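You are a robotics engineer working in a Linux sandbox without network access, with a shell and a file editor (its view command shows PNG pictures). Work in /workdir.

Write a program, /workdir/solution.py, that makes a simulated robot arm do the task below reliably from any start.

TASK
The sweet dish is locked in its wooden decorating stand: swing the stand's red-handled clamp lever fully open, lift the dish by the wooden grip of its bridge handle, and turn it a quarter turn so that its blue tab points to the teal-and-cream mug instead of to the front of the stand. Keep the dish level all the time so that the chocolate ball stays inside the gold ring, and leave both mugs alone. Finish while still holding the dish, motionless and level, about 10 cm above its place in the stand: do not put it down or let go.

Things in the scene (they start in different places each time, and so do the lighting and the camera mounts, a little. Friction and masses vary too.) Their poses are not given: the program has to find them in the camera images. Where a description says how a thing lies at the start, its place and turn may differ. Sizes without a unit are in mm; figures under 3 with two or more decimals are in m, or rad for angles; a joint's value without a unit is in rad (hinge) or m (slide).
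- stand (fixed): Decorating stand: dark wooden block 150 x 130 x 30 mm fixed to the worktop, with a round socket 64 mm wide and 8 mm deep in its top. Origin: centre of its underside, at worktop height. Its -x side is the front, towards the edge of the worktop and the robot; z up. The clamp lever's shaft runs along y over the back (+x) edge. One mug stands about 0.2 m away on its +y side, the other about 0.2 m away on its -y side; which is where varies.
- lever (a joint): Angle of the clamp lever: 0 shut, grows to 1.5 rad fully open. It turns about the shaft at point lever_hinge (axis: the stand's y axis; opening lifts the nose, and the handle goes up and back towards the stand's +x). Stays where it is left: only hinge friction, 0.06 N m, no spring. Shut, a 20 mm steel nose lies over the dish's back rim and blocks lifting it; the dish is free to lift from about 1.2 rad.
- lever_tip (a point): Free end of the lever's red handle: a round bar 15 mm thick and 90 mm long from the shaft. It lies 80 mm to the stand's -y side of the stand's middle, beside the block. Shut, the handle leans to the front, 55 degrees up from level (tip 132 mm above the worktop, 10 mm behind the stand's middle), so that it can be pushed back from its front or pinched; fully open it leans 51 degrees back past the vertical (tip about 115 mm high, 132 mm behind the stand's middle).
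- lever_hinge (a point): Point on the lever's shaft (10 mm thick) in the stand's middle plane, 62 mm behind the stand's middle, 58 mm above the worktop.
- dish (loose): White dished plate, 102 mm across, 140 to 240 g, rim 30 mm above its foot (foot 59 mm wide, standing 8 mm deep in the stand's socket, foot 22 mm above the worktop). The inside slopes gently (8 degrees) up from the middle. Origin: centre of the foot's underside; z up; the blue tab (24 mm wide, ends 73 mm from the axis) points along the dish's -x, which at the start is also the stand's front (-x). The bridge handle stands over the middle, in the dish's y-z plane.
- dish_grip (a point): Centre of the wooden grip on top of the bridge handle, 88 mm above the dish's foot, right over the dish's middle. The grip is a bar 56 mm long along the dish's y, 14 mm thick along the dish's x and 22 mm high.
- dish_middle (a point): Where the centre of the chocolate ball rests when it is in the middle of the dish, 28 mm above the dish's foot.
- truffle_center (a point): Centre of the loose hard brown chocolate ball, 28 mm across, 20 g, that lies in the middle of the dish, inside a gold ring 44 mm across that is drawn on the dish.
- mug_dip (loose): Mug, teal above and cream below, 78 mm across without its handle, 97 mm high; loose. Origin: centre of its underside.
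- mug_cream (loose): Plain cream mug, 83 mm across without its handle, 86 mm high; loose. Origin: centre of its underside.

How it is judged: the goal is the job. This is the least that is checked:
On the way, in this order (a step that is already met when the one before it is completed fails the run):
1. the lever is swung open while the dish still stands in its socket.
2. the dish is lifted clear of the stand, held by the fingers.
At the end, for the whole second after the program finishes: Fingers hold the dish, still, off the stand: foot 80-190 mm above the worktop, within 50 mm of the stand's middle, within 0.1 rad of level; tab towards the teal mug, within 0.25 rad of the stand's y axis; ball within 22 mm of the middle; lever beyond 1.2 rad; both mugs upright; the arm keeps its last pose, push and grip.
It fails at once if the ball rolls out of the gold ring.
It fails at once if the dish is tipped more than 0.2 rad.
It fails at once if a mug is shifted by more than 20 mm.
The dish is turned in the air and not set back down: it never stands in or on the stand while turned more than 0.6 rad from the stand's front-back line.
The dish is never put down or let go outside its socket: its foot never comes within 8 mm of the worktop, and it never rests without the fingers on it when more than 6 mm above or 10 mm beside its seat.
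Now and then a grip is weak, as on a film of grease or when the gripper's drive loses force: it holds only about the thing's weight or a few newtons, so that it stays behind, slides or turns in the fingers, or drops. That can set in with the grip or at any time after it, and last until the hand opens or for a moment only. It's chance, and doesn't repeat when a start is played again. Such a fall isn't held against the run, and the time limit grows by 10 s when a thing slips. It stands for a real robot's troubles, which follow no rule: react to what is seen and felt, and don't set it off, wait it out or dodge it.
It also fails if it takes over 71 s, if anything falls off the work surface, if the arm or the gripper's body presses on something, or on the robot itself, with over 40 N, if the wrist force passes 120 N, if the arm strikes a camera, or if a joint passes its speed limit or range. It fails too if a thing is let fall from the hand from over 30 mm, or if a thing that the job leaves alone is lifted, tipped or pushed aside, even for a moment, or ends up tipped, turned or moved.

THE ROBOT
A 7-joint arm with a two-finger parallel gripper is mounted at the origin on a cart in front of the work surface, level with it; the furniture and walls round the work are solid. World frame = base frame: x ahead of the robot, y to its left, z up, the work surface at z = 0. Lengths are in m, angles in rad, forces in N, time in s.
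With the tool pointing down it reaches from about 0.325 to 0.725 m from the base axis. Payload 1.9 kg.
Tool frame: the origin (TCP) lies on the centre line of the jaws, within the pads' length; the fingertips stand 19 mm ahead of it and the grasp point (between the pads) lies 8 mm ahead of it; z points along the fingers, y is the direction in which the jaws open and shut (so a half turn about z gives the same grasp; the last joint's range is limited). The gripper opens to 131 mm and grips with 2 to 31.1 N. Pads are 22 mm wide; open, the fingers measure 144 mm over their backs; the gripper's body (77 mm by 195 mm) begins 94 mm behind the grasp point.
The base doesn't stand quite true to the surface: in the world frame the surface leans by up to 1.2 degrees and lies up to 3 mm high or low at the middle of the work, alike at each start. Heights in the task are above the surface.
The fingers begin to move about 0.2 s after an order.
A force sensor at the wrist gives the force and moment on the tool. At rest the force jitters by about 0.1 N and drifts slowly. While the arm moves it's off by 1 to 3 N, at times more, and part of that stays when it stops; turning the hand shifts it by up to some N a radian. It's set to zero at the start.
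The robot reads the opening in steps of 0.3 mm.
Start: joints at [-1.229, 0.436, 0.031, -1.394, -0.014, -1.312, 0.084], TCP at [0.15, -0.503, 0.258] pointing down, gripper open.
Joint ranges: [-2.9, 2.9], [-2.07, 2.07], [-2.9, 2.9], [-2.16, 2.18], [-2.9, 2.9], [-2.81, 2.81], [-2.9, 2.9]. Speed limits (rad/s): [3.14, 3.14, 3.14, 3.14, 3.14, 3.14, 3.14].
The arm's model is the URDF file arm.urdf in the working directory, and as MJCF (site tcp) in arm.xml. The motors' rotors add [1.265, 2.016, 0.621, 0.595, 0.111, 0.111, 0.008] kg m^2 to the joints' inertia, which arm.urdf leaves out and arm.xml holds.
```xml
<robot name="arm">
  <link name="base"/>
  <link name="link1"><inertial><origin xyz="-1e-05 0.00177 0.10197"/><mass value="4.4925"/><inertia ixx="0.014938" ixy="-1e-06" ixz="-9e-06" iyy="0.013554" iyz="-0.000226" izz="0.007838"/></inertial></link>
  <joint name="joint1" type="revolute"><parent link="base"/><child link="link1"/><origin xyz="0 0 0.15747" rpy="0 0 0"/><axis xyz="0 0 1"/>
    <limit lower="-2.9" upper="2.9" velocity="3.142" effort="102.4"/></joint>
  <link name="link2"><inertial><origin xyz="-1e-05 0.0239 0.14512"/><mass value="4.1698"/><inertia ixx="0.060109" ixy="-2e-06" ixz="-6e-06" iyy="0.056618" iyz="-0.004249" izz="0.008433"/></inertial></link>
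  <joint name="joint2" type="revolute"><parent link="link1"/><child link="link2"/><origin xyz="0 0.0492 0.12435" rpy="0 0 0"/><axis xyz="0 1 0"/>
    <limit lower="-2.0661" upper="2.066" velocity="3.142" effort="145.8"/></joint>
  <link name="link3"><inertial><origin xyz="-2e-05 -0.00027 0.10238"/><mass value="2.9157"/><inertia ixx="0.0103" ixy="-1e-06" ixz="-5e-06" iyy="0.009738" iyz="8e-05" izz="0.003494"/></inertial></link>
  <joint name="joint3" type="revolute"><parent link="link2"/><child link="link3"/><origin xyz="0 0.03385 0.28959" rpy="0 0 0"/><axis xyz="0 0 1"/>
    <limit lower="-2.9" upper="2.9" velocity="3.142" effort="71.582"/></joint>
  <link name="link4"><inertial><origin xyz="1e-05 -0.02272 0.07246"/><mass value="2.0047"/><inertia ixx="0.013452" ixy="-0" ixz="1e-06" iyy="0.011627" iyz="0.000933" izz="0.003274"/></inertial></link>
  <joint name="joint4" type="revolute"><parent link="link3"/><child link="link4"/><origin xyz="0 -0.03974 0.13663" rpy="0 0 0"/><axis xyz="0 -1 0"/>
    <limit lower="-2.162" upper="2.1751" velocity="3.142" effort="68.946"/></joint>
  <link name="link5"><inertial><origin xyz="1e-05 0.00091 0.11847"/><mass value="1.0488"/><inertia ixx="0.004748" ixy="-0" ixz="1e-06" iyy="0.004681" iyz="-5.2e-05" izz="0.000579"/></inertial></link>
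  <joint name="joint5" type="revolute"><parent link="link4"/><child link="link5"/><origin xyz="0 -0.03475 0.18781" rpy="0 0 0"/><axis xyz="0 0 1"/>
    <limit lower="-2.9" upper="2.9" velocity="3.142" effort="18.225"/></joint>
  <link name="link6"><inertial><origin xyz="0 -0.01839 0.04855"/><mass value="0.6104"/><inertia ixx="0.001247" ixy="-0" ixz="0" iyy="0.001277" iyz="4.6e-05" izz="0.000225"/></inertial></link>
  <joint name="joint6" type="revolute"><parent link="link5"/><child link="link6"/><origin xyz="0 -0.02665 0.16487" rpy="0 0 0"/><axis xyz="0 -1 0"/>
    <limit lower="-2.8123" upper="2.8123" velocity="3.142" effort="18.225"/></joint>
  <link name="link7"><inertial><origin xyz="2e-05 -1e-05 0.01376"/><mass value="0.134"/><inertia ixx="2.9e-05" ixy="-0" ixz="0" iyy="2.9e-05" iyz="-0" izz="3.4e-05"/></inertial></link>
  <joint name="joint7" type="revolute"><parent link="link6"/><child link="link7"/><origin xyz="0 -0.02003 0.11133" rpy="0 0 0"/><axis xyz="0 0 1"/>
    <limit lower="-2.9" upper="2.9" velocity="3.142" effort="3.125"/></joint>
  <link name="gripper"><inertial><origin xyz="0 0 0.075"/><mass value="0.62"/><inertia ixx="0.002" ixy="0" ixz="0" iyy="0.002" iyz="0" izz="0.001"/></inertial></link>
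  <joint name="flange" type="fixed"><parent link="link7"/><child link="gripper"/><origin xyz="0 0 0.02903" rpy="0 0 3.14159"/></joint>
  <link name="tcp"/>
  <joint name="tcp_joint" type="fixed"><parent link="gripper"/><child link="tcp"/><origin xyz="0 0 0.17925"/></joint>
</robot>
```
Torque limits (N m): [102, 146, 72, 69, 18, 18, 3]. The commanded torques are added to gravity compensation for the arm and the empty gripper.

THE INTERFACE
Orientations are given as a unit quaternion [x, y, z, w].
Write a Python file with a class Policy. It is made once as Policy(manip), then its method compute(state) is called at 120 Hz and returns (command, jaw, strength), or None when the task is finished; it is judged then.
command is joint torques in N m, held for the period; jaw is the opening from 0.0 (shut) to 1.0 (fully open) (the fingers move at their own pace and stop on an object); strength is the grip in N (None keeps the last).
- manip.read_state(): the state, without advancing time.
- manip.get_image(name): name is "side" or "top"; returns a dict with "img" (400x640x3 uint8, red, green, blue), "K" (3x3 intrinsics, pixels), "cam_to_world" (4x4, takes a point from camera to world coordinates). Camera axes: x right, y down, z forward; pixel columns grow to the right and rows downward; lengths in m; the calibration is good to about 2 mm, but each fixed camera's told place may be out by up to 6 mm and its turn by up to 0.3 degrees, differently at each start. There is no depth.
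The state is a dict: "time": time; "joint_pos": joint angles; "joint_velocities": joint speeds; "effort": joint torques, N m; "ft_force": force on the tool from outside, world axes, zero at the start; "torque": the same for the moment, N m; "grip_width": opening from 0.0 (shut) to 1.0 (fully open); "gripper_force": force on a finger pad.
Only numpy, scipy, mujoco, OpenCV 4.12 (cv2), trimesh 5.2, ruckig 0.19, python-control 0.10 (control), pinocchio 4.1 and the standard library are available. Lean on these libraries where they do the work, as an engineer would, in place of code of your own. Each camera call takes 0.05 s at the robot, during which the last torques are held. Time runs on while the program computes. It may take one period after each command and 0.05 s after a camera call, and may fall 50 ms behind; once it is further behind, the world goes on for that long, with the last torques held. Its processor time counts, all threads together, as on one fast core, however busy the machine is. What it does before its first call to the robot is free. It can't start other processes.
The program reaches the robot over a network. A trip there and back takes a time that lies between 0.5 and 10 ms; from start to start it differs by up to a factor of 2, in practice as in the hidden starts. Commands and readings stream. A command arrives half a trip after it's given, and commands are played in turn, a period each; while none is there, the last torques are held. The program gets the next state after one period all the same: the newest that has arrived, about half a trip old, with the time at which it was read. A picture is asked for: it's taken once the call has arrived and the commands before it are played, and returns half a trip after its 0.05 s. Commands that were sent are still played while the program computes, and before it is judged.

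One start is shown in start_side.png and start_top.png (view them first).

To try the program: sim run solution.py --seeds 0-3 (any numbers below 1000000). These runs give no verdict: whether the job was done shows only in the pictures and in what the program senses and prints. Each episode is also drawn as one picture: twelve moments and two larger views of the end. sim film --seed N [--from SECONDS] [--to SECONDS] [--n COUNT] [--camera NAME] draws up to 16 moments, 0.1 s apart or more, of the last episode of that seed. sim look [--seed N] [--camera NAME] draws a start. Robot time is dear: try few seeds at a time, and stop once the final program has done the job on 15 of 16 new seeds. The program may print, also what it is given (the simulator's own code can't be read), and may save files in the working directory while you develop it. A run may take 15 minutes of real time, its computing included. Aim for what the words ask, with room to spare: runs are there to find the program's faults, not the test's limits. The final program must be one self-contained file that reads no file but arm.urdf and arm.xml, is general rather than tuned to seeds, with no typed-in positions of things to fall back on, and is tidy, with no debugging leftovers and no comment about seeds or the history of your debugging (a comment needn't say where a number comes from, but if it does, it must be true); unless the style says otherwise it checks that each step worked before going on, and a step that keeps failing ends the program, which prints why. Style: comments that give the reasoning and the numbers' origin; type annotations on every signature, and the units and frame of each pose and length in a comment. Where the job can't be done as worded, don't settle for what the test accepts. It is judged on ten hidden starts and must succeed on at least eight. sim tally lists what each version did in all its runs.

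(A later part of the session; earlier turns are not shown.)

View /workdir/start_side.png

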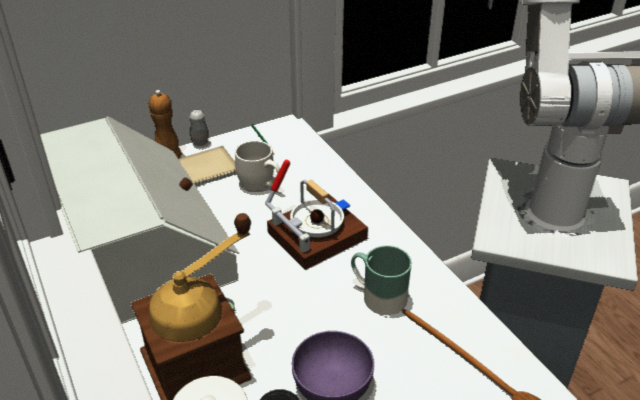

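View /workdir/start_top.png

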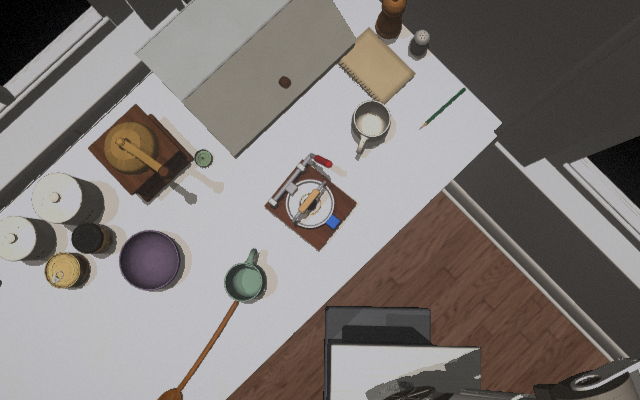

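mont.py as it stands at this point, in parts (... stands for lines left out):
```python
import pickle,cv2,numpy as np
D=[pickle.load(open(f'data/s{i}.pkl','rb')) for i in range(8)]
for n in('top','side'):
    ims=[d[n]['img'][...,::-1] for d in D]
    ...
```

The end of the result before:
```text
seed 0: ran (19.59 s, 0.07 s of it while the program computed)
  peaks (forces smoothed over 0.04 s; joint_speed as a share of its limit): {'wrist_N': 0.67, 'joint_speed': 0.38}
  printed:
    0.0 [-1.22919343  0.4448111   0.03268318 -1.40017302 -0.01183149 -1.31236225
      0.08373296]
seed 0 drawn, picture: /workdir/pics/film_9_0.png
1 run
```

View /workdir/pics/p.png

View /workdir/pics/m.png

View /workdir/pics/film_9_0.png

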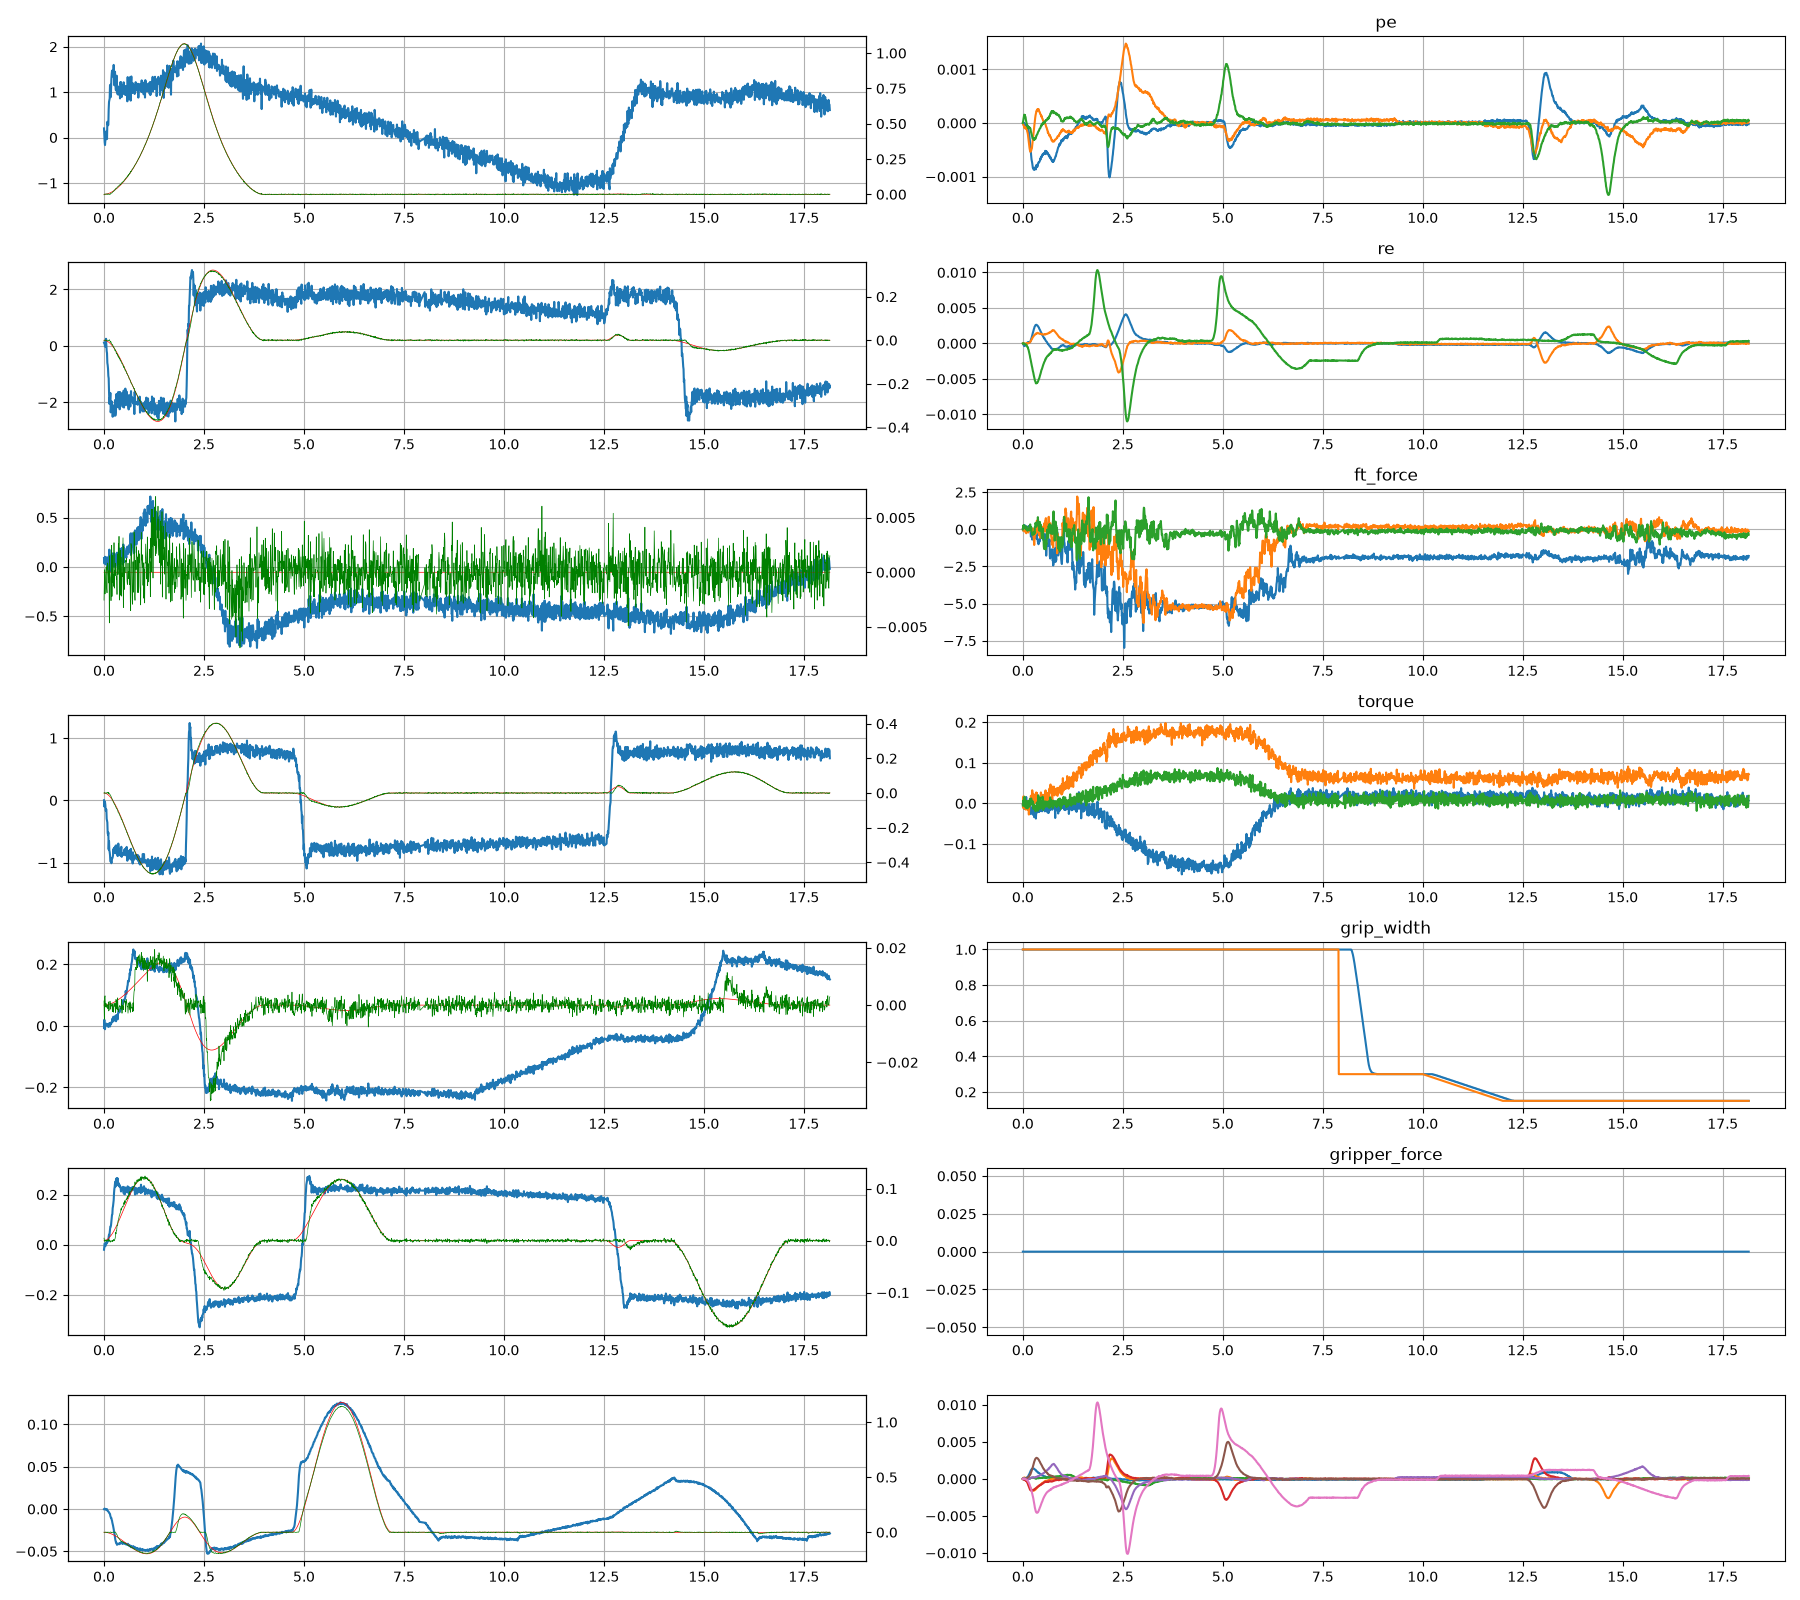

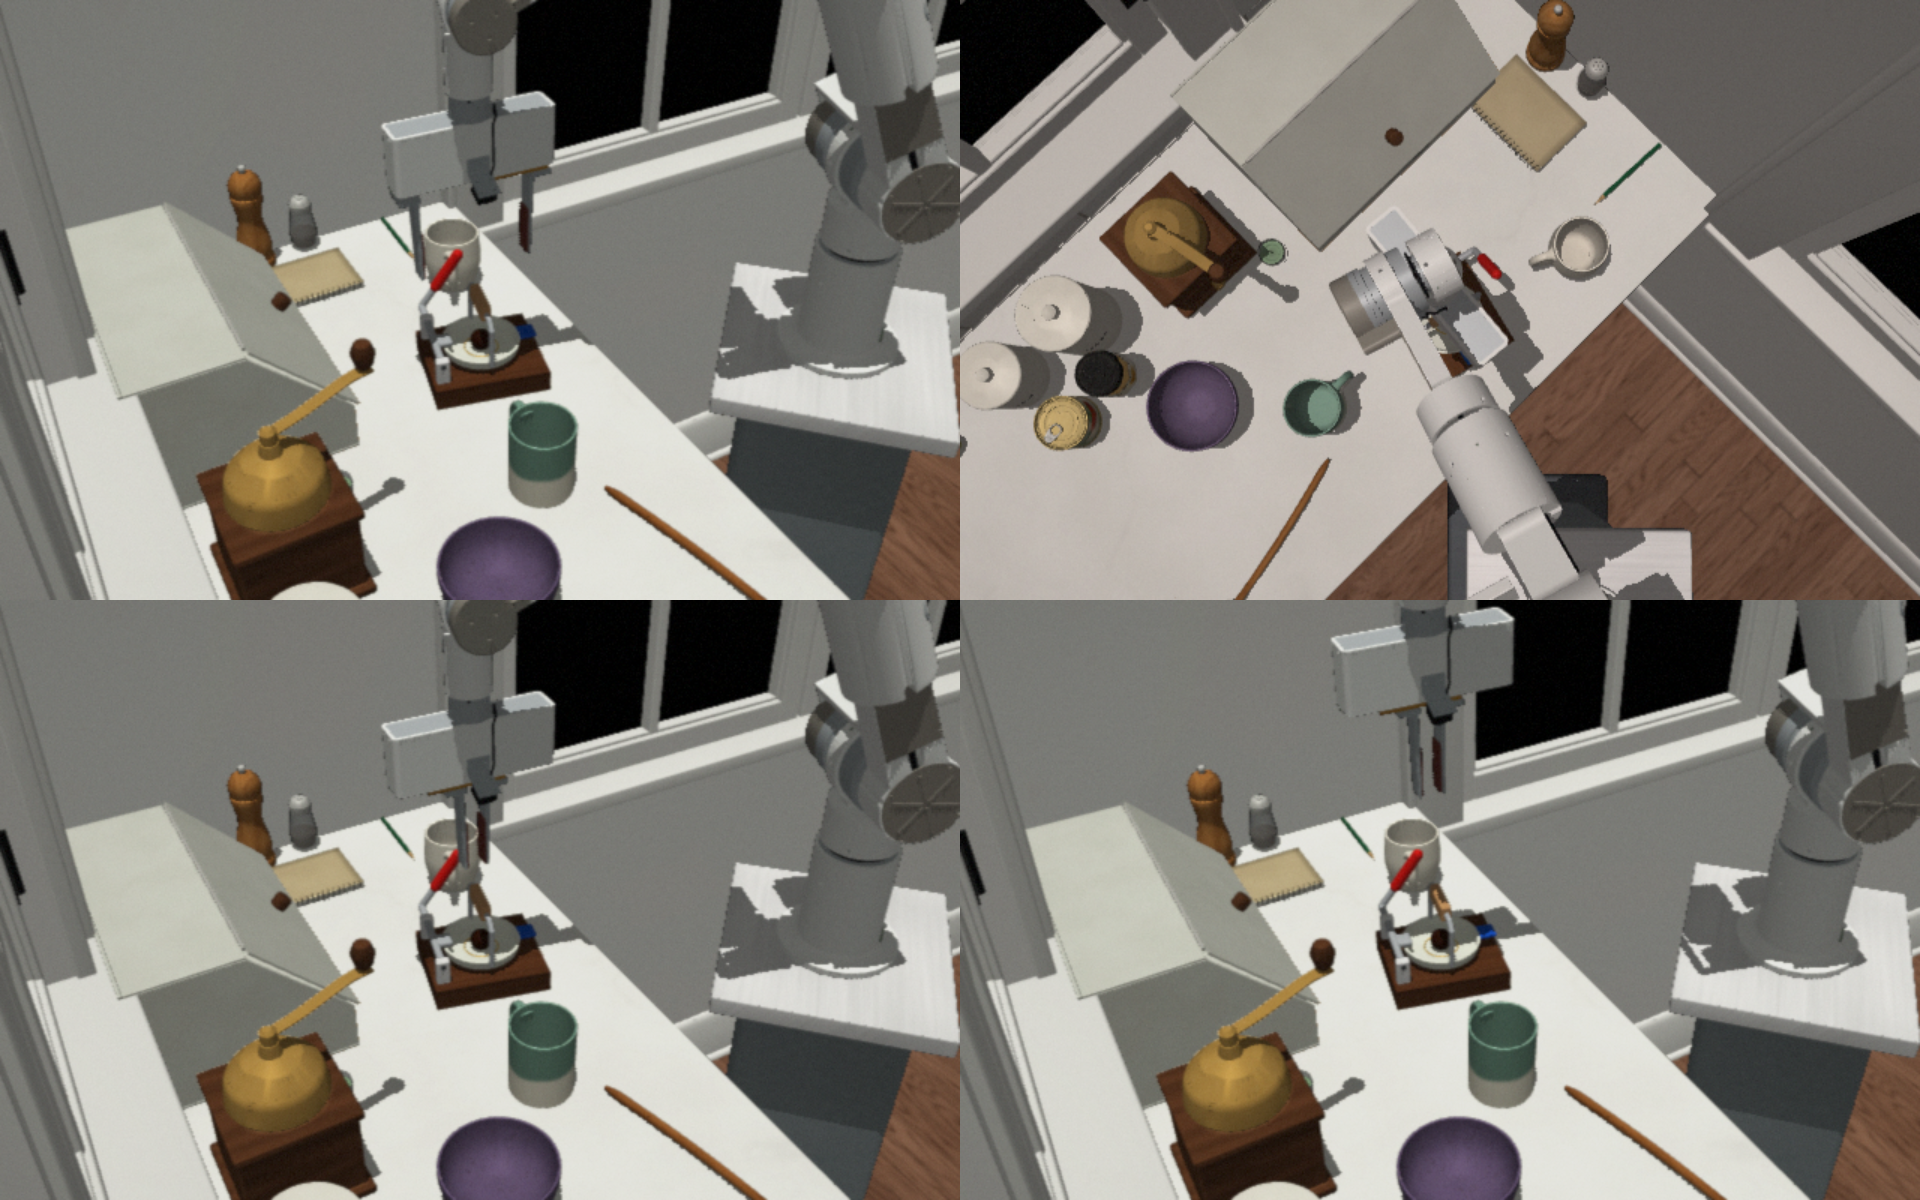

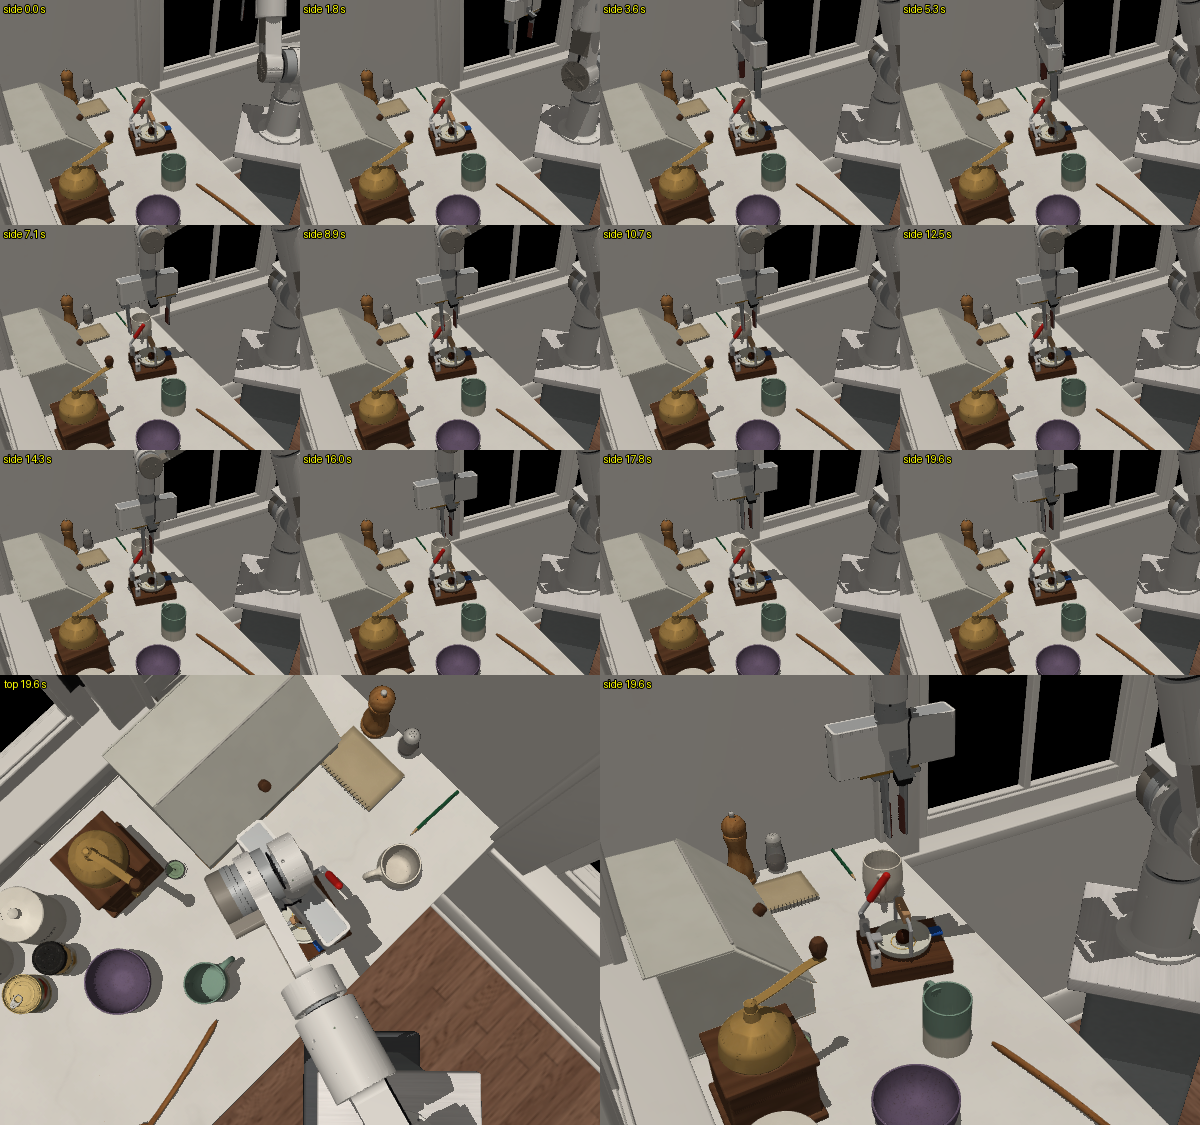

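```bash
cd /workdir; cat > solution.py <<'E'
"""Unclamp the sweet dish, lift it level and turn its blue tab to the teal mug.

1. Find the stand, the dish and the teal mug by colour in the two cameras.
2. Pinch the lever's handle and carry it round its shaft to the open stop.
3. Pinch the dish's grip, lift 10 cm, turn a quarter turn and hold still.

The cameras can be out by a centimetre, enough for a closing finger to tip the dish, so both
pinches are centred by touch. A dish that slips is seated again and gripped afresh.

Units: m, rad, s and N unless a comment says otherwise; pixels are (column, row).
Frames: "world" is the robot's base frame. "stand" has its origin at the centre of the block's
underside, +x to the back and z up. "dish" has its origin under the foot, the tab along -x and
z up. A yaw is a turn about world z. Sizes of things and of the gripper are from the task's
description unless a comment gives another origin.
"""
from __future__ import annotations

from dataclasses import dataclass
from typing import Any, Callable, Generator

import cv2
import mujoco
import numpy as np
from scipy.spatial.transform import Rotation

Array = np.ndarray
State = dict[str, Any]
Steps = Generator[None, None, Any]  # a piece of the job; it yields once per control period

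PERIOD = 1 / 120  # s
UP = np.array([0.0, 0.0, 1.0])  # world; the worktop's lean of at most 0.02 rad is neglected

# Stand and lever: m and rad, stand frame.
BLOCK_SIZE = np.array([0.150, 0.130])
BLOCK_HEIGHT = 0.030
SEAT = np.array([0.0, 0.0, 0.022])  # the dish's foot when it stands in the socket
PIVOT = np.array([0.062, -0.080, 0.058])  # where the handle meets the shaft
HANDLE_SHUT = np.radians(55)  # the shut handle's angle above the stand's -x
HANDLE_THICKNESS = 0.015
RED_RADIUS = 0.062  # from the shaft to the middle of the red sleeve, judged from pictures
PINCH_RADIUS = 0.074  # leaves 16 mm of the 90 mm handle for the cameras' error
LEVER_OPEN = 1.5
MUG_PLACE = np.array([0.0, 0.2, 0.075])  # upper half of the mug on the +y side, roughly

# Dish: m, dish frame.
GRIP = np.array([0.0, 0.0, 0.088])
GRIP_SEEN = np.array([0.0, 0.0, 0.096])  # the cameras see mostly the bar's top, at 0.099
GRIP_THICKNESS = 0.014
TAB = np.array([-0.061, 0.0, 0.028])  # the tab's middle, triangulated from pictures
BALL = np.array([0.0, 0.0, 0.028])
BALL_RADIUS = 0.014
LIFT = 0.100  # m above the seat

# Hand.
JAW_SPAN = 0.131  # m, fully open
JAW_DELAY = 0.3  # s: the stated 0.2 s, and time for the fingers to come to rest
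JAW_CLEARANCE = 0.030  # m, both sides together: 15 mm a side covers the cameras' error
GRASP_AHEAD = 0.008  # m from the TCP to the grasp point, along the fingers
TRAVEL_HEIGHT = 0.200  # m, world, TCP: the fingertips pass 25 mm over the upright handle
LEVER_STRENGTH = 6.0  # N: the hinge needs 0.8 N here, and the bar must swivel in the pads
DISH_STRENGTH = 30.0  # N: near the gripper's limit, as only friction keeps the dish level
ATTEMPTS = 4  # at one step, before the program gives up

# Colours as OpenCV HSV bounds (hue from, hue to, least saturation, least value, most value),
# read from pictures under several lightings. Hue runs from 0 to 180 and wraps.
BLUE = (100, 125, 110, 35, 255)
RED = (172, 3, 130, 60, 255)
TAN = (11, 30, 60, 110, 255)
WOOD = (3, 13, 65, 0, 150)
TEAL = (60, 95, 30, 25, 255)


class StepFailed(Exception):
    """A step cannot be completed; the message says why."""


class Slipped(Exception):
    """The dish has not followed the hand; the message says how that showed."""


@dataclass
class Pose:
    """An upright frame."""

    position: Array  # m, world
    yaw: float  # rad, world

    def axes(self) -> Array:
        """Rotation matrix from this frame to the world."""
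        c, s = np.cos(self.yaw), np.sin(self.yaw)
        return np.array([[c, -s, 0.0], [s, c, 0.0], [0.0, 0.0, 1.0]])

    def to_world(self, points: Array) -> Array:
        """Points (m) from this frame to the world."""
        return points @ self.axes().T + self.position

    def to_local(self, points: Array) -> Array:
        """Points (m) from the world to this frame."""
        return (points - self.position) @ self.axes()


def nearest_angle(angle: float, target: float, step: float) -> float:
    """The angle plus whole steps that lies nearest to target (all rad)."""
    return angle + step * round((target - angle) / step)


def handle_point(angle: float, radius: float) -> Array:
    """The point (m, stand) on the handle at radius (m) from the shaft, at a lever angle (rad)."""
    slope = HANDLE_SHUT + angle
    return PIVOT + radius * np.array([-np.cos(slope), 0.0, np.sin(slope)])


# ---------------------------------------------------------------------------------- seeing


class View:
    """One picture with its camera's geometry."""

    def __init__(self, shot: dict[str, Array], correction: Array) -> None:
        """correction (m, world) is added to the camera's told place."""
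        self.rgb = shot["img"]
        self.hsv = cv2.cvtColor(self.rgb, cv2.COLOR_RGB2HSV)
        self.intrinsics = shot["K"]
        self.axes = shot["cam_to_world"][:3, :3]
        self.origin = shot["cam_to_world"][:3, 3] + correction  # m, world

    def project(self, point: Array) -> Array:
        """The pixel at which a point (m, world) appears."""
        scaled = self.intrinsics @ self.axes.T @ (point - self.origin)
        return scaled[:2] / scaled[2]

    def scale(self, point: Array) -> float:
        """Pixels per m, across the line of sight, at a point (m, world)."""
        return self.intrinsics[0, 0] / ((point - self.origin) @ self.axes[:, 2])

    def rays(self, pixels: Array) -> Array:
        """Unit lines of sight (world) through pixels."""
        flat = (pixels - self.intrinsics[:2, 2]) / np.diag(self.intrinsics)[:2]
        rays = flat @ self.axes[:, :2].T + self.axes[:, 2]
        return rays / np.linalg.norm(rays, axis=-1, keepdims=True)

    def on_plane(self, pixels: Array, point: Array, normal: Array = UP) -> Array:
        """Where (m, world) lines of sight meet the plane through point (m, world)."""
        rays = self.rays(pixels)
        return self.origin + rays * ((point - self.origin) @ normal / (rays @ normal))[..., None]

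    def mask(self, colour: tuple[int, ...], near: Array | None = None, reach: float = 0.0) -> Array:
        """Pixels of a colour; given near (m, world), those that look within reach (m) of it."""
        first, last, saturation, darkest, brightest = colour
        mask = np.zeros(self.hsv.shape[:2], np.uint8)
        for low, high in [(first, last)] if first <= last else [(first, 180), (0, last)]:
            mask |= cv2.inRange(self.hsv, (low, saturation, darkest), (high, 255, brightest))
        if near is not None:
            centre = tuple(int(round(value)) for value in self.project(near))
            mask &= cv2.circle(np.zeros_like(mask), centre, int(reach * self.scale(near)), 255, -1)
        return mask


def pixels_of(mask: Array) -> Array:
    """The set pixels of a mask, one per row."""
    return np.argwhere(mask)[:, ::-1].astype(float)


def largest_patch(mask: Array, name: str) -> Array:
    """Pixels of the largest patch, after removing specks and thin lines like the gold ring."""
    mask = cv2.morphologyEx(mask, cv2.MORPH_OPEN, cv2.getStructuringElement(cv2.MORPH_CROSS, (3, 3)))
    count, labels, stats, _ = cv2.connectedComponentsWithStats(mask)
    areas = stats[1:, cv2.CC_STAT_AREA]
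    if count < 2 or areas.max() < 12:  # the smallest landmark, the tab, fills about 90 pixels
        raise StepFailed(f"cannot see the {name}")
    return pixels_of(labels == 1 + areas.argmax())


def triangulate(views: list[View], pixels: list[Array], height: float | None = None) -> Array:
    """The point (m, world) nearest to the lines of sight, at a known world height (m) if given."""
    rows, values = [], []
    for view, pixel in zip(views, pixels):
        ray = view.rays(pixel)
        rows.append(np.eye(3) - np.outer(ray, ray))
        values.append(rows[-1] @ view.origin)
    matrix, target = np.vstack(rows), np.concatenate(values)
    if height is None:
        return np.linalg.lstsq(matrix, target, rcond=None)[0]
    flat = np.linalg.lstsq(matrix[:, :2], target - height * matrix[:, 2], rcond=None)[0]
    return np.append(flat, height)


def find_stand(top: View, tab: Array) -> Pose:
    """The stand's pose, given the tab (m, world) of the dish locked in it."""
    # The tab and the shut handle tell front from back, and where to look for the block.
    red_local, tab_local = handle_point(0.0, RED_RADIUS), SEAT + TAB  # m, stand
    red_pixel = largest_patch(top.mask(RED, tab, 0.2), "red handle").mean(axis=0)
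    seen, known = top.on_plane(red_pixel, red_local) - tab, red_local - tab_local
    rough = Pose(tab, np.arctan2(seen[1], seen[0]) - np.arctan2(known[1], known[0]))
    rough.position = rough.to_world(-tab_local)

    # The block's outline is more exact. The handle's blurred edge would pass for wood.
    wood = top.mask(WOOD, rough.position, 0.12) & ~cv2.dilate(top.mask(RED), np.ones((5, 5)))
    wood[cv2.blur(wood, (3, 3)) < 100] = 0  # keeps pixels with three wooden neighbours or more
    points = rough.to_local(top.on_plane(pixels_of(wood), BLOCK_HEIGHT * UP))[:, :2]
    points = points[np.all(np.abs(points) < BLOCK_SIZE / 2 + 0.015, axis=1)]
    if len(points) < 300:  # the bare part of the block fills about 2000 pixels
        raise StepFailed("cannot see the stand's block")
    centre, size, degrees = cv2.minAreaRect(points.astype(np.float32))
    if np.abs(np.sort(size) - np.sort(BLOCK_SIZE)).max() > 0.012:
        raise StepFailed(f"the block seems to measure {size[0]:.3f} by {size[1]:.3f} m")
    yaw = rough.yaw + nearest_angle(np.radians(degrees), 0.0, np.pi / 2)
    return Pose(rough.to_world(np.append(centre, 0.0)), nearest_angle(yaw, 0.0, 2 * np.pi))


def find_dish(views: list[View], stand: Pose) -> Pose:
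    """The pose of the dish standing in or on the stand, from its grip and its tab."""
    def locate(colour: tuple[int, ...], point: Array, reach: float, name: str) -> Array:
        """A landmark (m, world) within reach (m) of a point (m, dish) of the seated dish."""
        near = stand.to_world(SEAT + point)
        patches = [largest_patch(view.mask(colour, near, reach), name) for view in views]
        return triangulate(views, [patch.mean(axis=0) for patch in patches])

    grip = locate(TAN, GRIP, 0.06, "dish's grip")
    span = grip - locate(BLUE, BALL, 0.12, "blue tab")
    known = GRIP_SEEN - TAB
    # A tip of 0.2 rad changes either figure by about 12 mm.
    if abs(span[2] - known[2]) > 0.012 or abs(np.hypot(*span[:2]) - known[0]) > 0.012:
        raise StepFailed("the dish does not stand upright")
    return Pose(grip - GRIP_SEEN, nearest_angle(np.arctan2(span[1], span[0]), stand.yaw, 2 * np.pi))


def find_teal_side(views: list[View], stand: Pose) -> int:
    """+1 if the teal mug stands on the stand's +y side, -1 if on its -y side."""
    counts = {}
    for side in (1, -1):
        near = stand.to_world(MUG_PLACE * [1, side, 1])
        # The median drops thin green things, such as a pencil.
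        masks = [cv2.medianBlur(view.mask(TEAL, near, 0.09), 7) for view in views]
        counts[side] = sum(cv2.countNonZero(mask) for mask in masks)
    side = max(counts, key=counts.get)
    if counts[side] < max(200, 2 * counts[-side]):  # a mug fills over 1000 pixels in each view
        raise StepFailed(f"cannot tell which mug is the teal one (teal pixels by side: {counts})")
    return side


def find_lever_angle(side: View, stand: Pose) -> float:
    """The lever's angle (rad), from the direction of the red sleeve in the plane of its swing."""
    pivot = stand.to_world(PIVOT)
    pixels = largest_patch(side.mask(RED, pivot + 0.04 * UP, 0.09), "red handle")
    points = (stand.to_local(side.on_plane(pixels, pivot, stand.axes()[:, 1])) - PIVOT)[:, ::2]
    middle = points.mean(axis=0)
    along = np.linalg.eigh(np.cov(points.T))[1][:, -1]
    along = along * np.sign(along @ middle)
    return np.arctan2(along[1], -along[0]) - HANDLE_SHUT


def find_ball_offset(side: View, expected: Array) -> Array:
    """How far (m, right and down in the picture) the ball is from expected (m, world)."""
    scale = side.scale(expected)
    radius = BALL_RADIUS * scale  # pixels
    # The ball is a dark disc on the white plate. Matching that shape copes with the hand's
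    # shadow and with the bridge's post crossing in front.
    half = int(1.5 * radius)
    distance = np.hypot(*np.mgrid[-half:half + 1, -half:half + 1])
    disc = np.clip(distance - radius + 0.5, 0.0, 1.0).astype(np.float32)
    reach = int(0.04 * scale)  # pixels; a dish that has slid further has left the fingers
    width = 2 * (half + reach) + 1
    blue = np.ascontiguousarray(side.rgb[:, :, 2])
    window = cv2.getRectSubPix(blue, (width, width), tuple(side.project(expected)), patchType=cv2.CV_32F)
    # On a log scale shadow on the plate counts for little beside the ball's darkness.
    match = cv2.matchTemplate(np.log(window + 10.0), disc, cv2.TM_CCOEFF_NORMED)
    fine = 5  # samples per pixel
    match = cv2.resize(match, None, fx=fine, fy=fine, interpolation=cv2.INTER_CUBIC)
    _, best, _, place = cv2.minMaxLoc(match)
    if best < 0.5:
        raise StepFailed("cannot see the ball in the dish")
    return ((np.array(place) + 0.5) / fine - 0.5 - reach) / scale


# ---------------------------------------------------------------------------------- moving


class Arm:
    """Makes the TCP follow a goal pose with the tool pointing down, by joint-space PID."""

    # Each joint is given roughly 15 to 25 rad/s of bandwidth, which the network's delay allows.
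    STIFFNESS = np.array([700.0, 1000.0, 400.0, 400.0, 60.0, 60.0, 6.0])  # N m/rad
    DAMPING = np.array([65.0, 95.0, 35.0, 32.0, 4.0, 4.2, 0.3])  # N m s/rad
    INTEGRAL_RATE = 4.0  # 1/s, times the stiffness
    INTEGRAL_LIMIT = np.array([6.0, 8.0, 4.0, 5.0, 2.0, 2.0, 0.3])  # N m: bounds the push if blocked
    # N m: about 80 % of the torques measured in slow, free motion.
    FRICTION = np.array([0.8, 1.45, 0.4, 0.6, 0.16, 0.17, 0.03])
    TORQUE_LIMIT = np.array([102.0, 145.0, 71.0, 68.0, 18.0, 18.0, 3.0])  # N m
    MOVED = [0, 1, 3, 4, 5, 6]  # joint 3 keeps its start angle, so the elbow stays up
    POINT_DOWN = np.diag([1.0, -1.0, -1.0])  # the tool's axes in the world at zero yaw

    def __init__(self, joints: Array) -> None:
        """joints: the start angles (rad)."""
        self.model = mujoco.MjModel.from_xml_path("arm.xml")
        self.data = mujoco.MjData(self.model)
        self.site = self.model.site("tcp").id
        self.joints = np.array(joints)  # rad, reference
        self.speeds = np.zeros(7)  # rad/s, reference
        self.integral = np.zeros(7)  # N m
        position, axes, _ = self.kinematics(self.joints)
        self.goal = Pose(position, np.arctan2(axes[1, 0], axes[0, 0]))  # TCP; jaws along its y
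        # Rotation vector (rad, world): the tool's slight lean at the start, faded out.
        self.lean = Rotation.from_matrix(axes @ self.POINT_DOWN @ self.goal.axes().T).as_rotvec()

    def kinematics(self, joints: Array) -> tuple[Array, Array, Array]:
        """The TCP's position (m), axes and Jacobian, all in the world, at joint angles (rad)."""
        self.data.qpos[:] = joints
        mujoco.mj_fwdPosition(self.model, self.data)
        jacobian = np.zeros((6, 7))
        mujoco.mj_jacSite(self.model, self.data, jacobian[:3], jacobian[3:], self.site)
        site = self.data.site(self.site)
        return site.xpos.copy(), site.xmat.reshape(3, 3).copy(), jacobian

    def torques(self, state: State) -> Array:
        """Joint torques (N m) for the next period; the robot adds gravity compensation."""
        self.lean *= 1.0 - 2.0 * PERIOD
        wanted = Rotation.from_rotvec(self.lean).as_matrix() @ self.goal.axes() @ self.POINT_DOWN
        joints = self.joints.copy()
        for _ in range(2):  # Newton steps; the goal moves only millimetres in a period
            position, axes, jacobian = self.kinematics(joints)
            twist = np.r_[self.goal.position - position, Rotation.from_matrix(wanted @ axes.T).as_rotvec()]
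            joints[self.MOVED] += np.linalg.solve(jacobian[:, self.MOVED], twist)
        speeds = (joints - self.joints) / PERIOD
        # Limited (rad/s^2) so that a move which is cut short does not kick the arm.
        accelerations = np.clip((speeds - self.speeds) / PERIOD, -4.0, 4.0)
        self.joints, self.speeds = joints, speeds

        feedforward = np.zeros(7)
        mujoco.mj_mulM(self.model, self.data, feedforward, accelerations)
        feedforward += self.FRICTION * np.tanh(speeds / 0.004)
        spring = self.STIFFNESS * (joints - state["joint_pos"])
        self.integral += self.INTEGRAL_RATE * PERIOD * spring
        self.integral = np.clip(self.integral, -self.INTEGRAL_LIMIT, self.INTEGRAL_LIMIT)
        torques = feedforward + spring + self.integral + self.DAMPING * (speeds - state["joint_velocities"])
        return np.clip(torques, -self.TORQUE_LIMIT, self.TORQUE_LIMIT)


# --------------------------------------------------------------------------------- the job


class Policy:
    """Runs the job as a generator that sets the arm's and the gripper's goals each period."""

    def __init__(self, manip: Any) -> None:
        cv2.setNumThreads(1)  # processor time counts for all threads together
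        self.manip = manip
        self.state: State = manip.read_state()
        self.arm = Arm(self.state["joint_pos"])
        self.opening = JAW_SPAN  # m, ordered
        self.strength = LEVER_STRENGTH  # N, ordered
        self.force = np.zeros(3)  # N, world: the wrist force smoothed over about 0.05 s
        self.corrections = {"top": np.zeros(3), "side": np.zeros(3)}  # m, world, per camera
        self.stand: Pose  # set by survey()
        self.steps = self.job()

    def compute(self, state: State) -> tuple[Array, float, float] | None:
        """One control period: (torques in N m, jaw from 0 to 1, grip in N), or None at the end."""
        self.state = state
        self.force += 0.15 * (state["ft_force"] - self.force)
        try:
            next(self.steps)
        except StopIteration:
            return None
        except StepFailed as failure:
            self.say(f"giving up: {failure}")
            return None
        return self.arm.torques(state), self.opening / JAW_SPAN, self.strength

    def job(self) -> Steps:
        """The whole task."""
        dish, teal_side = yield from self.survey()
        yield from self.open_lever()
        dish.position = self.stand.to_world(SEAT)
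        for _ in range(ATTEMPTS):
            # The tab points along the dish's -x, so a clockwise turn brings it to the stand's +y.
            end = Pose(self.stand.to_world(SEAT + LIFT * UP), self.stand.yaw - teal_side * np.pi / 2)
            dish = yield from self.grip_dish(dish, end.yaw - dish.yaw)
            hand = self.arm.goal
            try:
                yield from self.carry_dish(dish, end)
            except Slipped as slip:
                self.say(f"the dish slipped: {slip}")
                dish = yield from self.recover(dish, hand)
            else:
                self.say("done: holding the dish with its tab to the teal mug")
                return
        raise StepFailed(f"the dish slipped in each of {ATTEMPTS} grips")

    # Senses and elementary moves.

    def say(self, message: str) -> None:
        """Prints a message with the robot's time."""
        print(f"[{self.state['time']:5.1f} s] {message}")

    def gap(self) -> float:
        """The measured distance (m) between the pads."""
        return self.state["grip_width"] * JAW_SPAN

    def wait(self, duration: float) -> Steps:
        """Holds the goal for duration (s); returns the mean wrist force (N, world)."""
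        forces = []
        for _ in range(round(duration / PERIOD)):
            yield
            forces.append(self.state["ft_force"])
        return np.mean(forces, axis=0)

    def look(self, camera: str) -> View:
        """Takes a picture. Control pauses meanwhile, so the arm should be at rest."""
        return View(self.manip.get_image(camera), self.corrections[camera])

    def follow(self, path: Callable[[float], Pose], duration: float,
               until: Callable[[], bool] | None = None) -> Steps:
        """Runs the TCP along path(0..1) in duration (s); returns whether until() cut it short."""
        for t in np.linspace(0.0, 1.0, round(duration / PERIOD) + 1)[1:]:
            if until is not None and until():
                return True
            if np.linalg.norm(self.force) > 35.0:  # N: far above the sensor's error and any step's need
                raise StepFailed("the hand ran into something")
            self.arm.goal = path(t ** 3 * (10 - 15 * t + 6 * t * t))  # minimum jerk
            yield
        return False

    def move(self, goal: Pose, duration: float, until: Callable[[], bool] | None = None) -> Steps:
        """Like follow(), on a straight line to a TCP pose."""
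        start = self.arm.goal
        shift, turn = goal.position - start.position, goal.yaw - start.yaw
        return (yield from self.follow(
            lambda part: Pose(start.position + part * shift, start.yaw + part * turn), duration, until))

    def shift(self, offset: Array, duration: float, until: Callable[[], bool] | None = None) -> Steps:
        """Like move(), by an offset (m, world)."""
        return (yield from self.move(Pose(self.arm.goal.position + offset, self.arm.goal.yaw), duration, until))

    def travel(self, goal: Pose) -> Steps:
        """Moves the empty hand to a TCP pose at no more than 0.25 m/s and 1 rad/s on average."""
        distance = np.linalg.norm(goal.position - self.arm.goal.position)
        yield from self.move(goal, 0.4 + max(distance / 0.25, abs(goal.yaw - self.arm.goal.yaw) / 1.0))

    def straddle(self, goal: Pose, thickness: float, name: str) -> Steps:
        """Brings the open fingers down round a bar of thickness (m), to a TCP pose."""
        self.opening = thickness + JAW_CLEARANCE
        above = Pose(np.append(goal.position[:2], TRAVEL_HEIGHT), goal.yaw)
        yield from self.travel(above)
        free = yield from self.wait(0.2)
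        # 6 N is twice the sensor's stated error in motion.
        if (yield from self.move(goal, 1.5, lambda: self.force[2] - free[2] > 6.0)):
            yield from self.move(above, 1.0)
            raise StepFailed(f"a finger met something on the way down to the {name}")

    def pinch(self, thickness: float, strength: float) -> Steps:
        """Centres the hand on a bar of thickness (m) and grips with strength (N).

        The jaws creep shut with the arm at rest, where the force sensor is quiet. The gap left
        at first touch tells how far off centre the bar is; the force tells to which side.
        Returns whether the bar ended up between the pads.
        """
        across = self.arm.goal.axes()[:, 1]
        self.strength = LEVER_STRENGTH
        for _ in range(ATTEMPTS):
            yield from self.wait(0.15)
            free = yield from self.wait(0.25)
            while self.gap() > thickness + 0.002 and self.state["gripper_force"] < 0.05 \
                    and abs((self.force - free) @ across) < 0.4:
                # At 10 mm/s a pad runs on by about 1 mm during the fingers' delay.
                self.opening -= 0.010 * PERIOD
                if self.opening < 0.002:
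                    return False
                yield
            off_centre = (self.gap() - thickness) / 2  # m
            if off_centre <= 0.0012:  # half the foot's 2.5 mm of play in the socket
                break
            push = ((yield from self.wait(JAW_DELAY)) - free) @ across  # N
            if abs(push) > 0.15:  # anything less is the sensor's jitter
                yield from self.shift(np.sign(push) * off_centre * across, 0.6)
        while self.opening > thickness - 0.003:
            self.opening -= 0.010 * PERIOD
            yield
        self.opening, self.strength = 0.0, strength
        yield from self.wait(JAW_DELAY + 0.2)
        return abs(self.gap() - thickness) < 0.003

    def release(self, thickness: float) -> Steps:
        """Opens the fingers round a bar of thickness (m)."""
        self.opening = thickness + JAW_CLEARANCE
        yield from self.wait(JAW_DELAY + 0.2)
        if self.gap() < thickness + JAW_CLEARANCE / 2:
            raise StepFailed("the fingers do not open")

    def withdraw(self) -> Steps:
        """Raises the open hand to the travel height."""
        yield from self.shift((TRAVEL_HEIGHT - self.arm.goal.position[2]) * UP, 1.0)
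        yield from self.wait(0.1)

    # The steps of the job.

    def survey(self) -> Steps:
        """Finds the stand; returns the dish's pose and the teal mug's side (+1 or -1)."""
        for attempt in range(1, ATTEMPTS + 1):
            yield from self.wait(0.1)
            views = [self.look(camera) for camera in self.corrections]
            try:
                # The tab's height is known better than the cameras' places are. Both cameras are
                # moved to agree on the tab, which removes their relative error near the stand.
                pixels = [largest_patch(view.mask(BLUE), "blue tab").mean(axis=0) for view in views]
                tab = triangulate(views, pixels, SEAT[2] + TAB[2])
                for camera, view, pixel in zip(self.corrections, views, pixels):
                    ray, sight = view.rays(pixel), tab - view.origin
                    miss = sight - (sight @ ray) * ray  # m, world
                    if np.linalg.norm(miss) > 0.025:  # twice the stated 6 mm and 0.3 degrees
                        raise StepFailed("the cameras disagree about the blue tab")
                    view.origin += miss
                    self.corrections[camera] += miss
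                self.stand = find_stand(views[0], tab)
                dish, teal_side = find_dish(views, self.stand), find_teal_side(views, self.stand)
            except StepFailed:
                if attempt == ATTEMPTS:
                    raise
            else:
                self.say(f"stand at {self.stand.position[:2].round(3)} m, yaw {self.stand.yaw:.2f} rad; "
                         f"teal mug on its {'+' if teal_side > 0 else '-'}y side")
                return dish, teal_side

    def correct_stand(self, offset: Array) -> None:
        """Moves the stand, and the cameras with it, by an offset (m, world) found by touch."""
        self.stand.position += offset
        for correction in self.corrections.values():
            correction += offset

    def hand_on_lever(self, angle: float) -> Pose:
        """The TCP pose that pinches the handle at a lever angle (rad).

        The jaws close along the shaft, so the round bar swivels between the pads and the hand
        can stay upright, clear of the mug beside the stand and of whatever is behind it.
        """
        position = self.stand.to_world(handle_point(angle, PINCH_RADIUS)) + GRASP_AHEAD * UP
        bearing = np.arctan2(self.stand.position[1], self.stand.position[0])
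        return Pose(position, nearest_angle(self.stand.yaw, bearing, np.pi))

    def open_lever(self) -> Steps:
        """Swings the lever to its stop and confirms that in the side camera."""
        angle = find_lever_angle(self.look("side"), self.stand)
        for _ in range(ATTEMPTS):
            start = float(np.clip(angle, 0.0, LEVER_OPEN))
            hand = self.hand_on_lever(start)
            yield from self.straddle(hand, HANDLE_THICKNESS, "lever")
            if (yield from self.pinch(HANDLE_THICKNESS, LEVER_STRENGTH)):
                self.correct_stand(self.arm.goal.position - hand.position)
                # Aiming 0.08 rad (6 mm) past the stop covers the error left in the shaft's
                # place; the light pinch slides before it can push hard.
                swing = LEVER_OPEN + 0.08 - start
                yield from self.follow(lambda part: self.hand_on_lever(start + part * swing), 1.0 + 1.3 * swing)
            yield from self.release(HANDLE_THICKNESS)
            yield from self.withdraw()
            angle = find_lever_angle(self.look("side"), self.stand)
            self.say(f"lever seen at {angle:.2f} rad")
            if angle > LEVER_OPEN - 0.08:  # fully open, within the camera's error
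                return
        raise StepFailed(f"the lever is still at {angle:.2f} rad after {ATTEMPTS} swings")

    def grip_dish(self, dish: Pose, turn: float) -> Steps:
        """Grips the dish, ready for a turn (rad); returns its pose as corrected by touch."""
        # Of the two grasps, take the one that has the last joint nearest zero in mid-turn.
        bearing = np.arctan2(dish.position[1], dish.position[0])
        hand = Pose(dish.to_world(GRIP), nearest_angle(dish.yaw + np.pi / 2, bearing - turn / 2, np.pi))
        # With the TCP at the bar's centre the pads cover its whole height, and the fingertips
        # stay 27 mm above the ball. After seating a dish the hand is there already.
        if np.linalg.norm(hand.position - self.arm.goal.position) > 0.04:
            yield from self.straddle(hand, GRIP_THICKNESS, "dish")
        else:
            yield from self.move(Pose(hand.position, self.arm.goal.yaw), 0.6)
        for _ in range(ATTEMPTS):
            if (yield from self.pinch(GRIP_THICKNESS, DISH_STRENGTH)):
                self.say(f"dish gripped, {1000 * self.gap():.1f} mm between the pads")
                return Pose(self.arm.goal.position - GRIP, dish.yaw)
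            yield from self.release(GRIP_THICKNESS)
        raise StepFailed("the fingers do not close on the dish's grip")

    def hand_empty(self) -> bool:
        """Whether the fingers have closed further than the dish's grip would let them."""
        return self.gap() < GRIP_THICKNESS - 0.004

    def ball_offset(self, side: View) -> Array:
        """How far (m, right and down in the picture) the ball is from its place under the hand."""
        return find_ball_offset(side, self.arm.goal.position - GRIP + BALL)

    def carry_dish(self, dish: Pose, end: Pose) -> Steps:
        """Lifts and turns the gripped dish from its pose to end; raises Slipped if it lags."""
        hand = self.arm.goal
        gripped = self.ball_offset(self.look("side"))
        top = np.append(hand.position[:2], end.position[2] + GRIP[2])  # m, world, TCP
        stages = [
            (Pose(hand.position + 0.005 * UP, hand.yaw), 0.6),
            (Pose(top, hand.yaw), 1.8),
            (Pose(end.to_world(GRIP), hand.yaw + end.yaw - dish.yaw), 2.4),
        ]
        for goal, duration in stages:
            yield from self.move(goal, duration, self.hand_empty)
            yield from self.wait(0.2)
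            if self.hand_empty():
                raise Slipped("the fingers are empty")
            moved = self.ball_offset(self.look("side")) - gripped
            self.say(f"ball {1000*gripped.round(4)} moved {1000*moved.round(4)}")
            if np.linalg.norm(moved) > 0.004:
                raise Slipped("moved")

    def recover(self, dish: Pose, hand: Pose) -> Steps:
        yield from self.wait(1.0)
        raise StepFailed("todo")
E
cat > devtail.py <<'E'

import pickle, os
_P=Policy
class Policy(_P):
    def __init__(s,m):
        s.L=[];s.pics=[];s.msgs=[];super().__init__(m)
    def look(s,c):
        v=super().look(c); s.pics.append((s.state['time'],c,v.rgb,v.intrinsics,v.axes,v.origin,s.arm.goal.position.copy())); return v
    def compute(s,st):
        r=super().compute(st)
        s.L.append(dict(st,goal=s.arm.goal.position.copy(),yaw=s.arm.goal.yaw,p=s.arm.kinematics(st['joint_pos'])[0],op=s.opening))
        if r is None:
            k=getattr(s,'stand',None); n=f"data/r_{os.getpid()}_{int(k.position[0]*1e4) if k else 0}.pkl"; print(n, k)
            pickle.dump((s.L,s.pics,(k.position,k.yaw) if k else None),open(n,'wb'))
        elif 'inject' in globals(): r=inject(s,r)
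        return r
E
cat > dev.sh <<'E'
cat solution.py devtail.py $2 > dev.py; sim run dev.py --seeds $1 > out.txt; cat out.txt
awk '/^seed [0-9]+:/{s=$2;sub(":","",s)} /data\/r_/{print "mv",$1,"data/run" s ".pkl"}' out.txt | sh
E
cat > pl.py <<'E'
import pickle,sys,numpy as np,matplotlib.pyplot as P
S=sys.argv[1:];f,A=P.subplots(5,len(S),figsize=(max(14,7*len(S)),13),squeeze=False)
for i,s in enumerate(S):
    L,pics,(p,y)=pickle.load(open(f'data/run{s}.pkl','rb'));L=[l for l in L if l['time']>4.5];g=lambda k:np.array([l[k] for l in L]);t=g('time')
    R=np.array([[np.cos(y),-np.sin(y),0],[np.sin(y),np.cos(y),0],[0,0,1]])
    for a,v,n in zip(A[:,i],[(g('p')-p)@R*1e3,(g('p')-g('goal'))@R*1e3,g('ft_force')@R,np.c_[g('grip_width')*131,g('op')*1e3],g('gripper_force')],['pos','err','F','w','gf']): a.plot(t,v,lw=.8);a.grid();a.set_title(s+' '+n)
    A[4,i].set_yscale('symlog',linthresh=1)
P.tight_layout();P.savefig('pics/p.png')
E
cat > off.py <<'E'
import pickle,time,solution as S,numpy as np
for i in range(8):
    d=pickle.load(open(f'data/s{i}.pkl','rb'))
    class M:
        read_state=lambda s:d['state']
        get_image=lambda s,n:d[n]
    p=S.Policy(M());g=p.survey();t=time.time()
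    try:
        while 1: next(g)
    except StopIteration as e: dish,side=e.value
    v=p.look('side')
    print('   ',round(time.time()-t,3),(p.stand.to_local(dish.position)*1e3).round(1),round(dish.yaw-p.stand.yaw,3),round(S.find_lever_angle(v,p.stand),3),(S.find_ball_offset(v,p.stand.to_world(S.SEAT+S.BALL))*1e3).round(1))
E
python3 off.py && sh dev.sh 0-1 && python3 pl.py 0 1
```

```text
[  0.1 s] stand at [0.448 0.191] m, yaw 0.54 rad; teal mug on its +y side
    0.062 [ 0.1  1.3 23.3] 0.039 0.013 [0.4 0. ]
[  0.1 s] stand at [0.427 0.182] m, yaw 1.00 rad; teal mug on its -y side
    0.052 [-1.8 -0.8 18.8] -0.021 0.087 [-0.8  0.8]
[  0.1 s] stand at [0.448 0.202] m, yaw 0.58 rad; teal mug on its -y side
    0.052 [-0.6  0.8 21.9] -0.047 0.038 [ 0.4 -0.8]
[  0.1 s] stand at [0.46  0.248] m, yaw 0.82 rad; teal mug on its +y side
    0.053 [-0.7  0.1 23.8] -0.031 -0.016 [-1.5 -0.8]
[  0.1 s] stand at [0.446 0.218] m, yaw 0.57 rad; teal mug on its +y side
    0.053 [-0.  -0.4 22.5] -0.044 0.086 [0.8 0.4]
[  0.1 s] stand at [0.438 0.268] m, yaw 0.68 rad; teal mug on its -y side
    0.053 [-1.2 -0.1 23.4] -0.055 0.072 [ 1.1 -0.4]
[  0.1 s] stand at [0.472 0.217] m, yaw 0.73 rad; teal mug on its -y side
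    0.058 [ 0.6  0.3 23.6] -0.019 0.063 [-1.2 -0.4]
[  0.1 s] stand at [0.498 0.241] m, yaw 0.66 rad; teal mug on its -y side
    0.059 [-1.4  1.  23. ] 0.031 0.032 [1.5 1.1]
seed 0: ran (31.67 s, 0.07 s of it while the program computed)
  peaks (forces smoothed over 0.04 s; joint_speed as a share of its limit): {'wrist_N': 13.18, 'joint_speed': 0.45}
  printed:
    [  0.1 s] stand at [0.448 0.191] m, yaw 0.54 rad; teal mug on its +y side
    [ 15.4 s] lever seen at 1.48 rad
    [ 24.7 s] dish gripped, 13.8 mm between the pads
    [ 25.5 s] ball [-3.1 -0.8] moved [0.4 0. ]
    [ 27.6 s] ball [-3.1 -0.8] moved [0.1 0. ]
    [ 30.2 s] ball [-3.1 -0.8] moved [0.5 0. ]
    [ 30.2 s] done: holding the dish with its tab to the teal mug
    data/r_1186_4487.pkl Pose(position=array([0.44873211, 0.18878217, 0.        ]), yaw=np.float64(0.541227577767286))
seed 1: ran (31.57 s)
  peaks (forces smoothed over 0.04 s; joint_speed as a share of its limit): {'wrist_N': 12.88, 'joint_speed': 0.48}
  printed:
    [  0.1 s] stand at [0.427 0.182] m, yaw 1.00 rad; teal mug on its -y side
    [ 15.4 s] lever seen at 1.47 rad
    [ 24.7 s] dish gripped, 13.8 mm between the pads
    [ 25.5 s] ball [-3.2  1.2] moved [ 0.4 -0. ]
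    [ 27.6 s] ball [-3.2  1.2] moved [0.1 0.3]
    [ 30.2 s] ball [-3.2  1.2] moved [0.5 1.5]
    [ 30.2 s] done: holding the dish with its tab to the teal mug
    data/r_1187_4315.pkl Pose(position=array([0.43158648, 0.17886165, 0.        ]), yaw=np.float64(1.0038440802254305))
seed 0 drawn, picture: /workdir/pics/film_11_0.png
seed 1 drawn, picture: /workdir/pics/film_11_1.png
2 run
```

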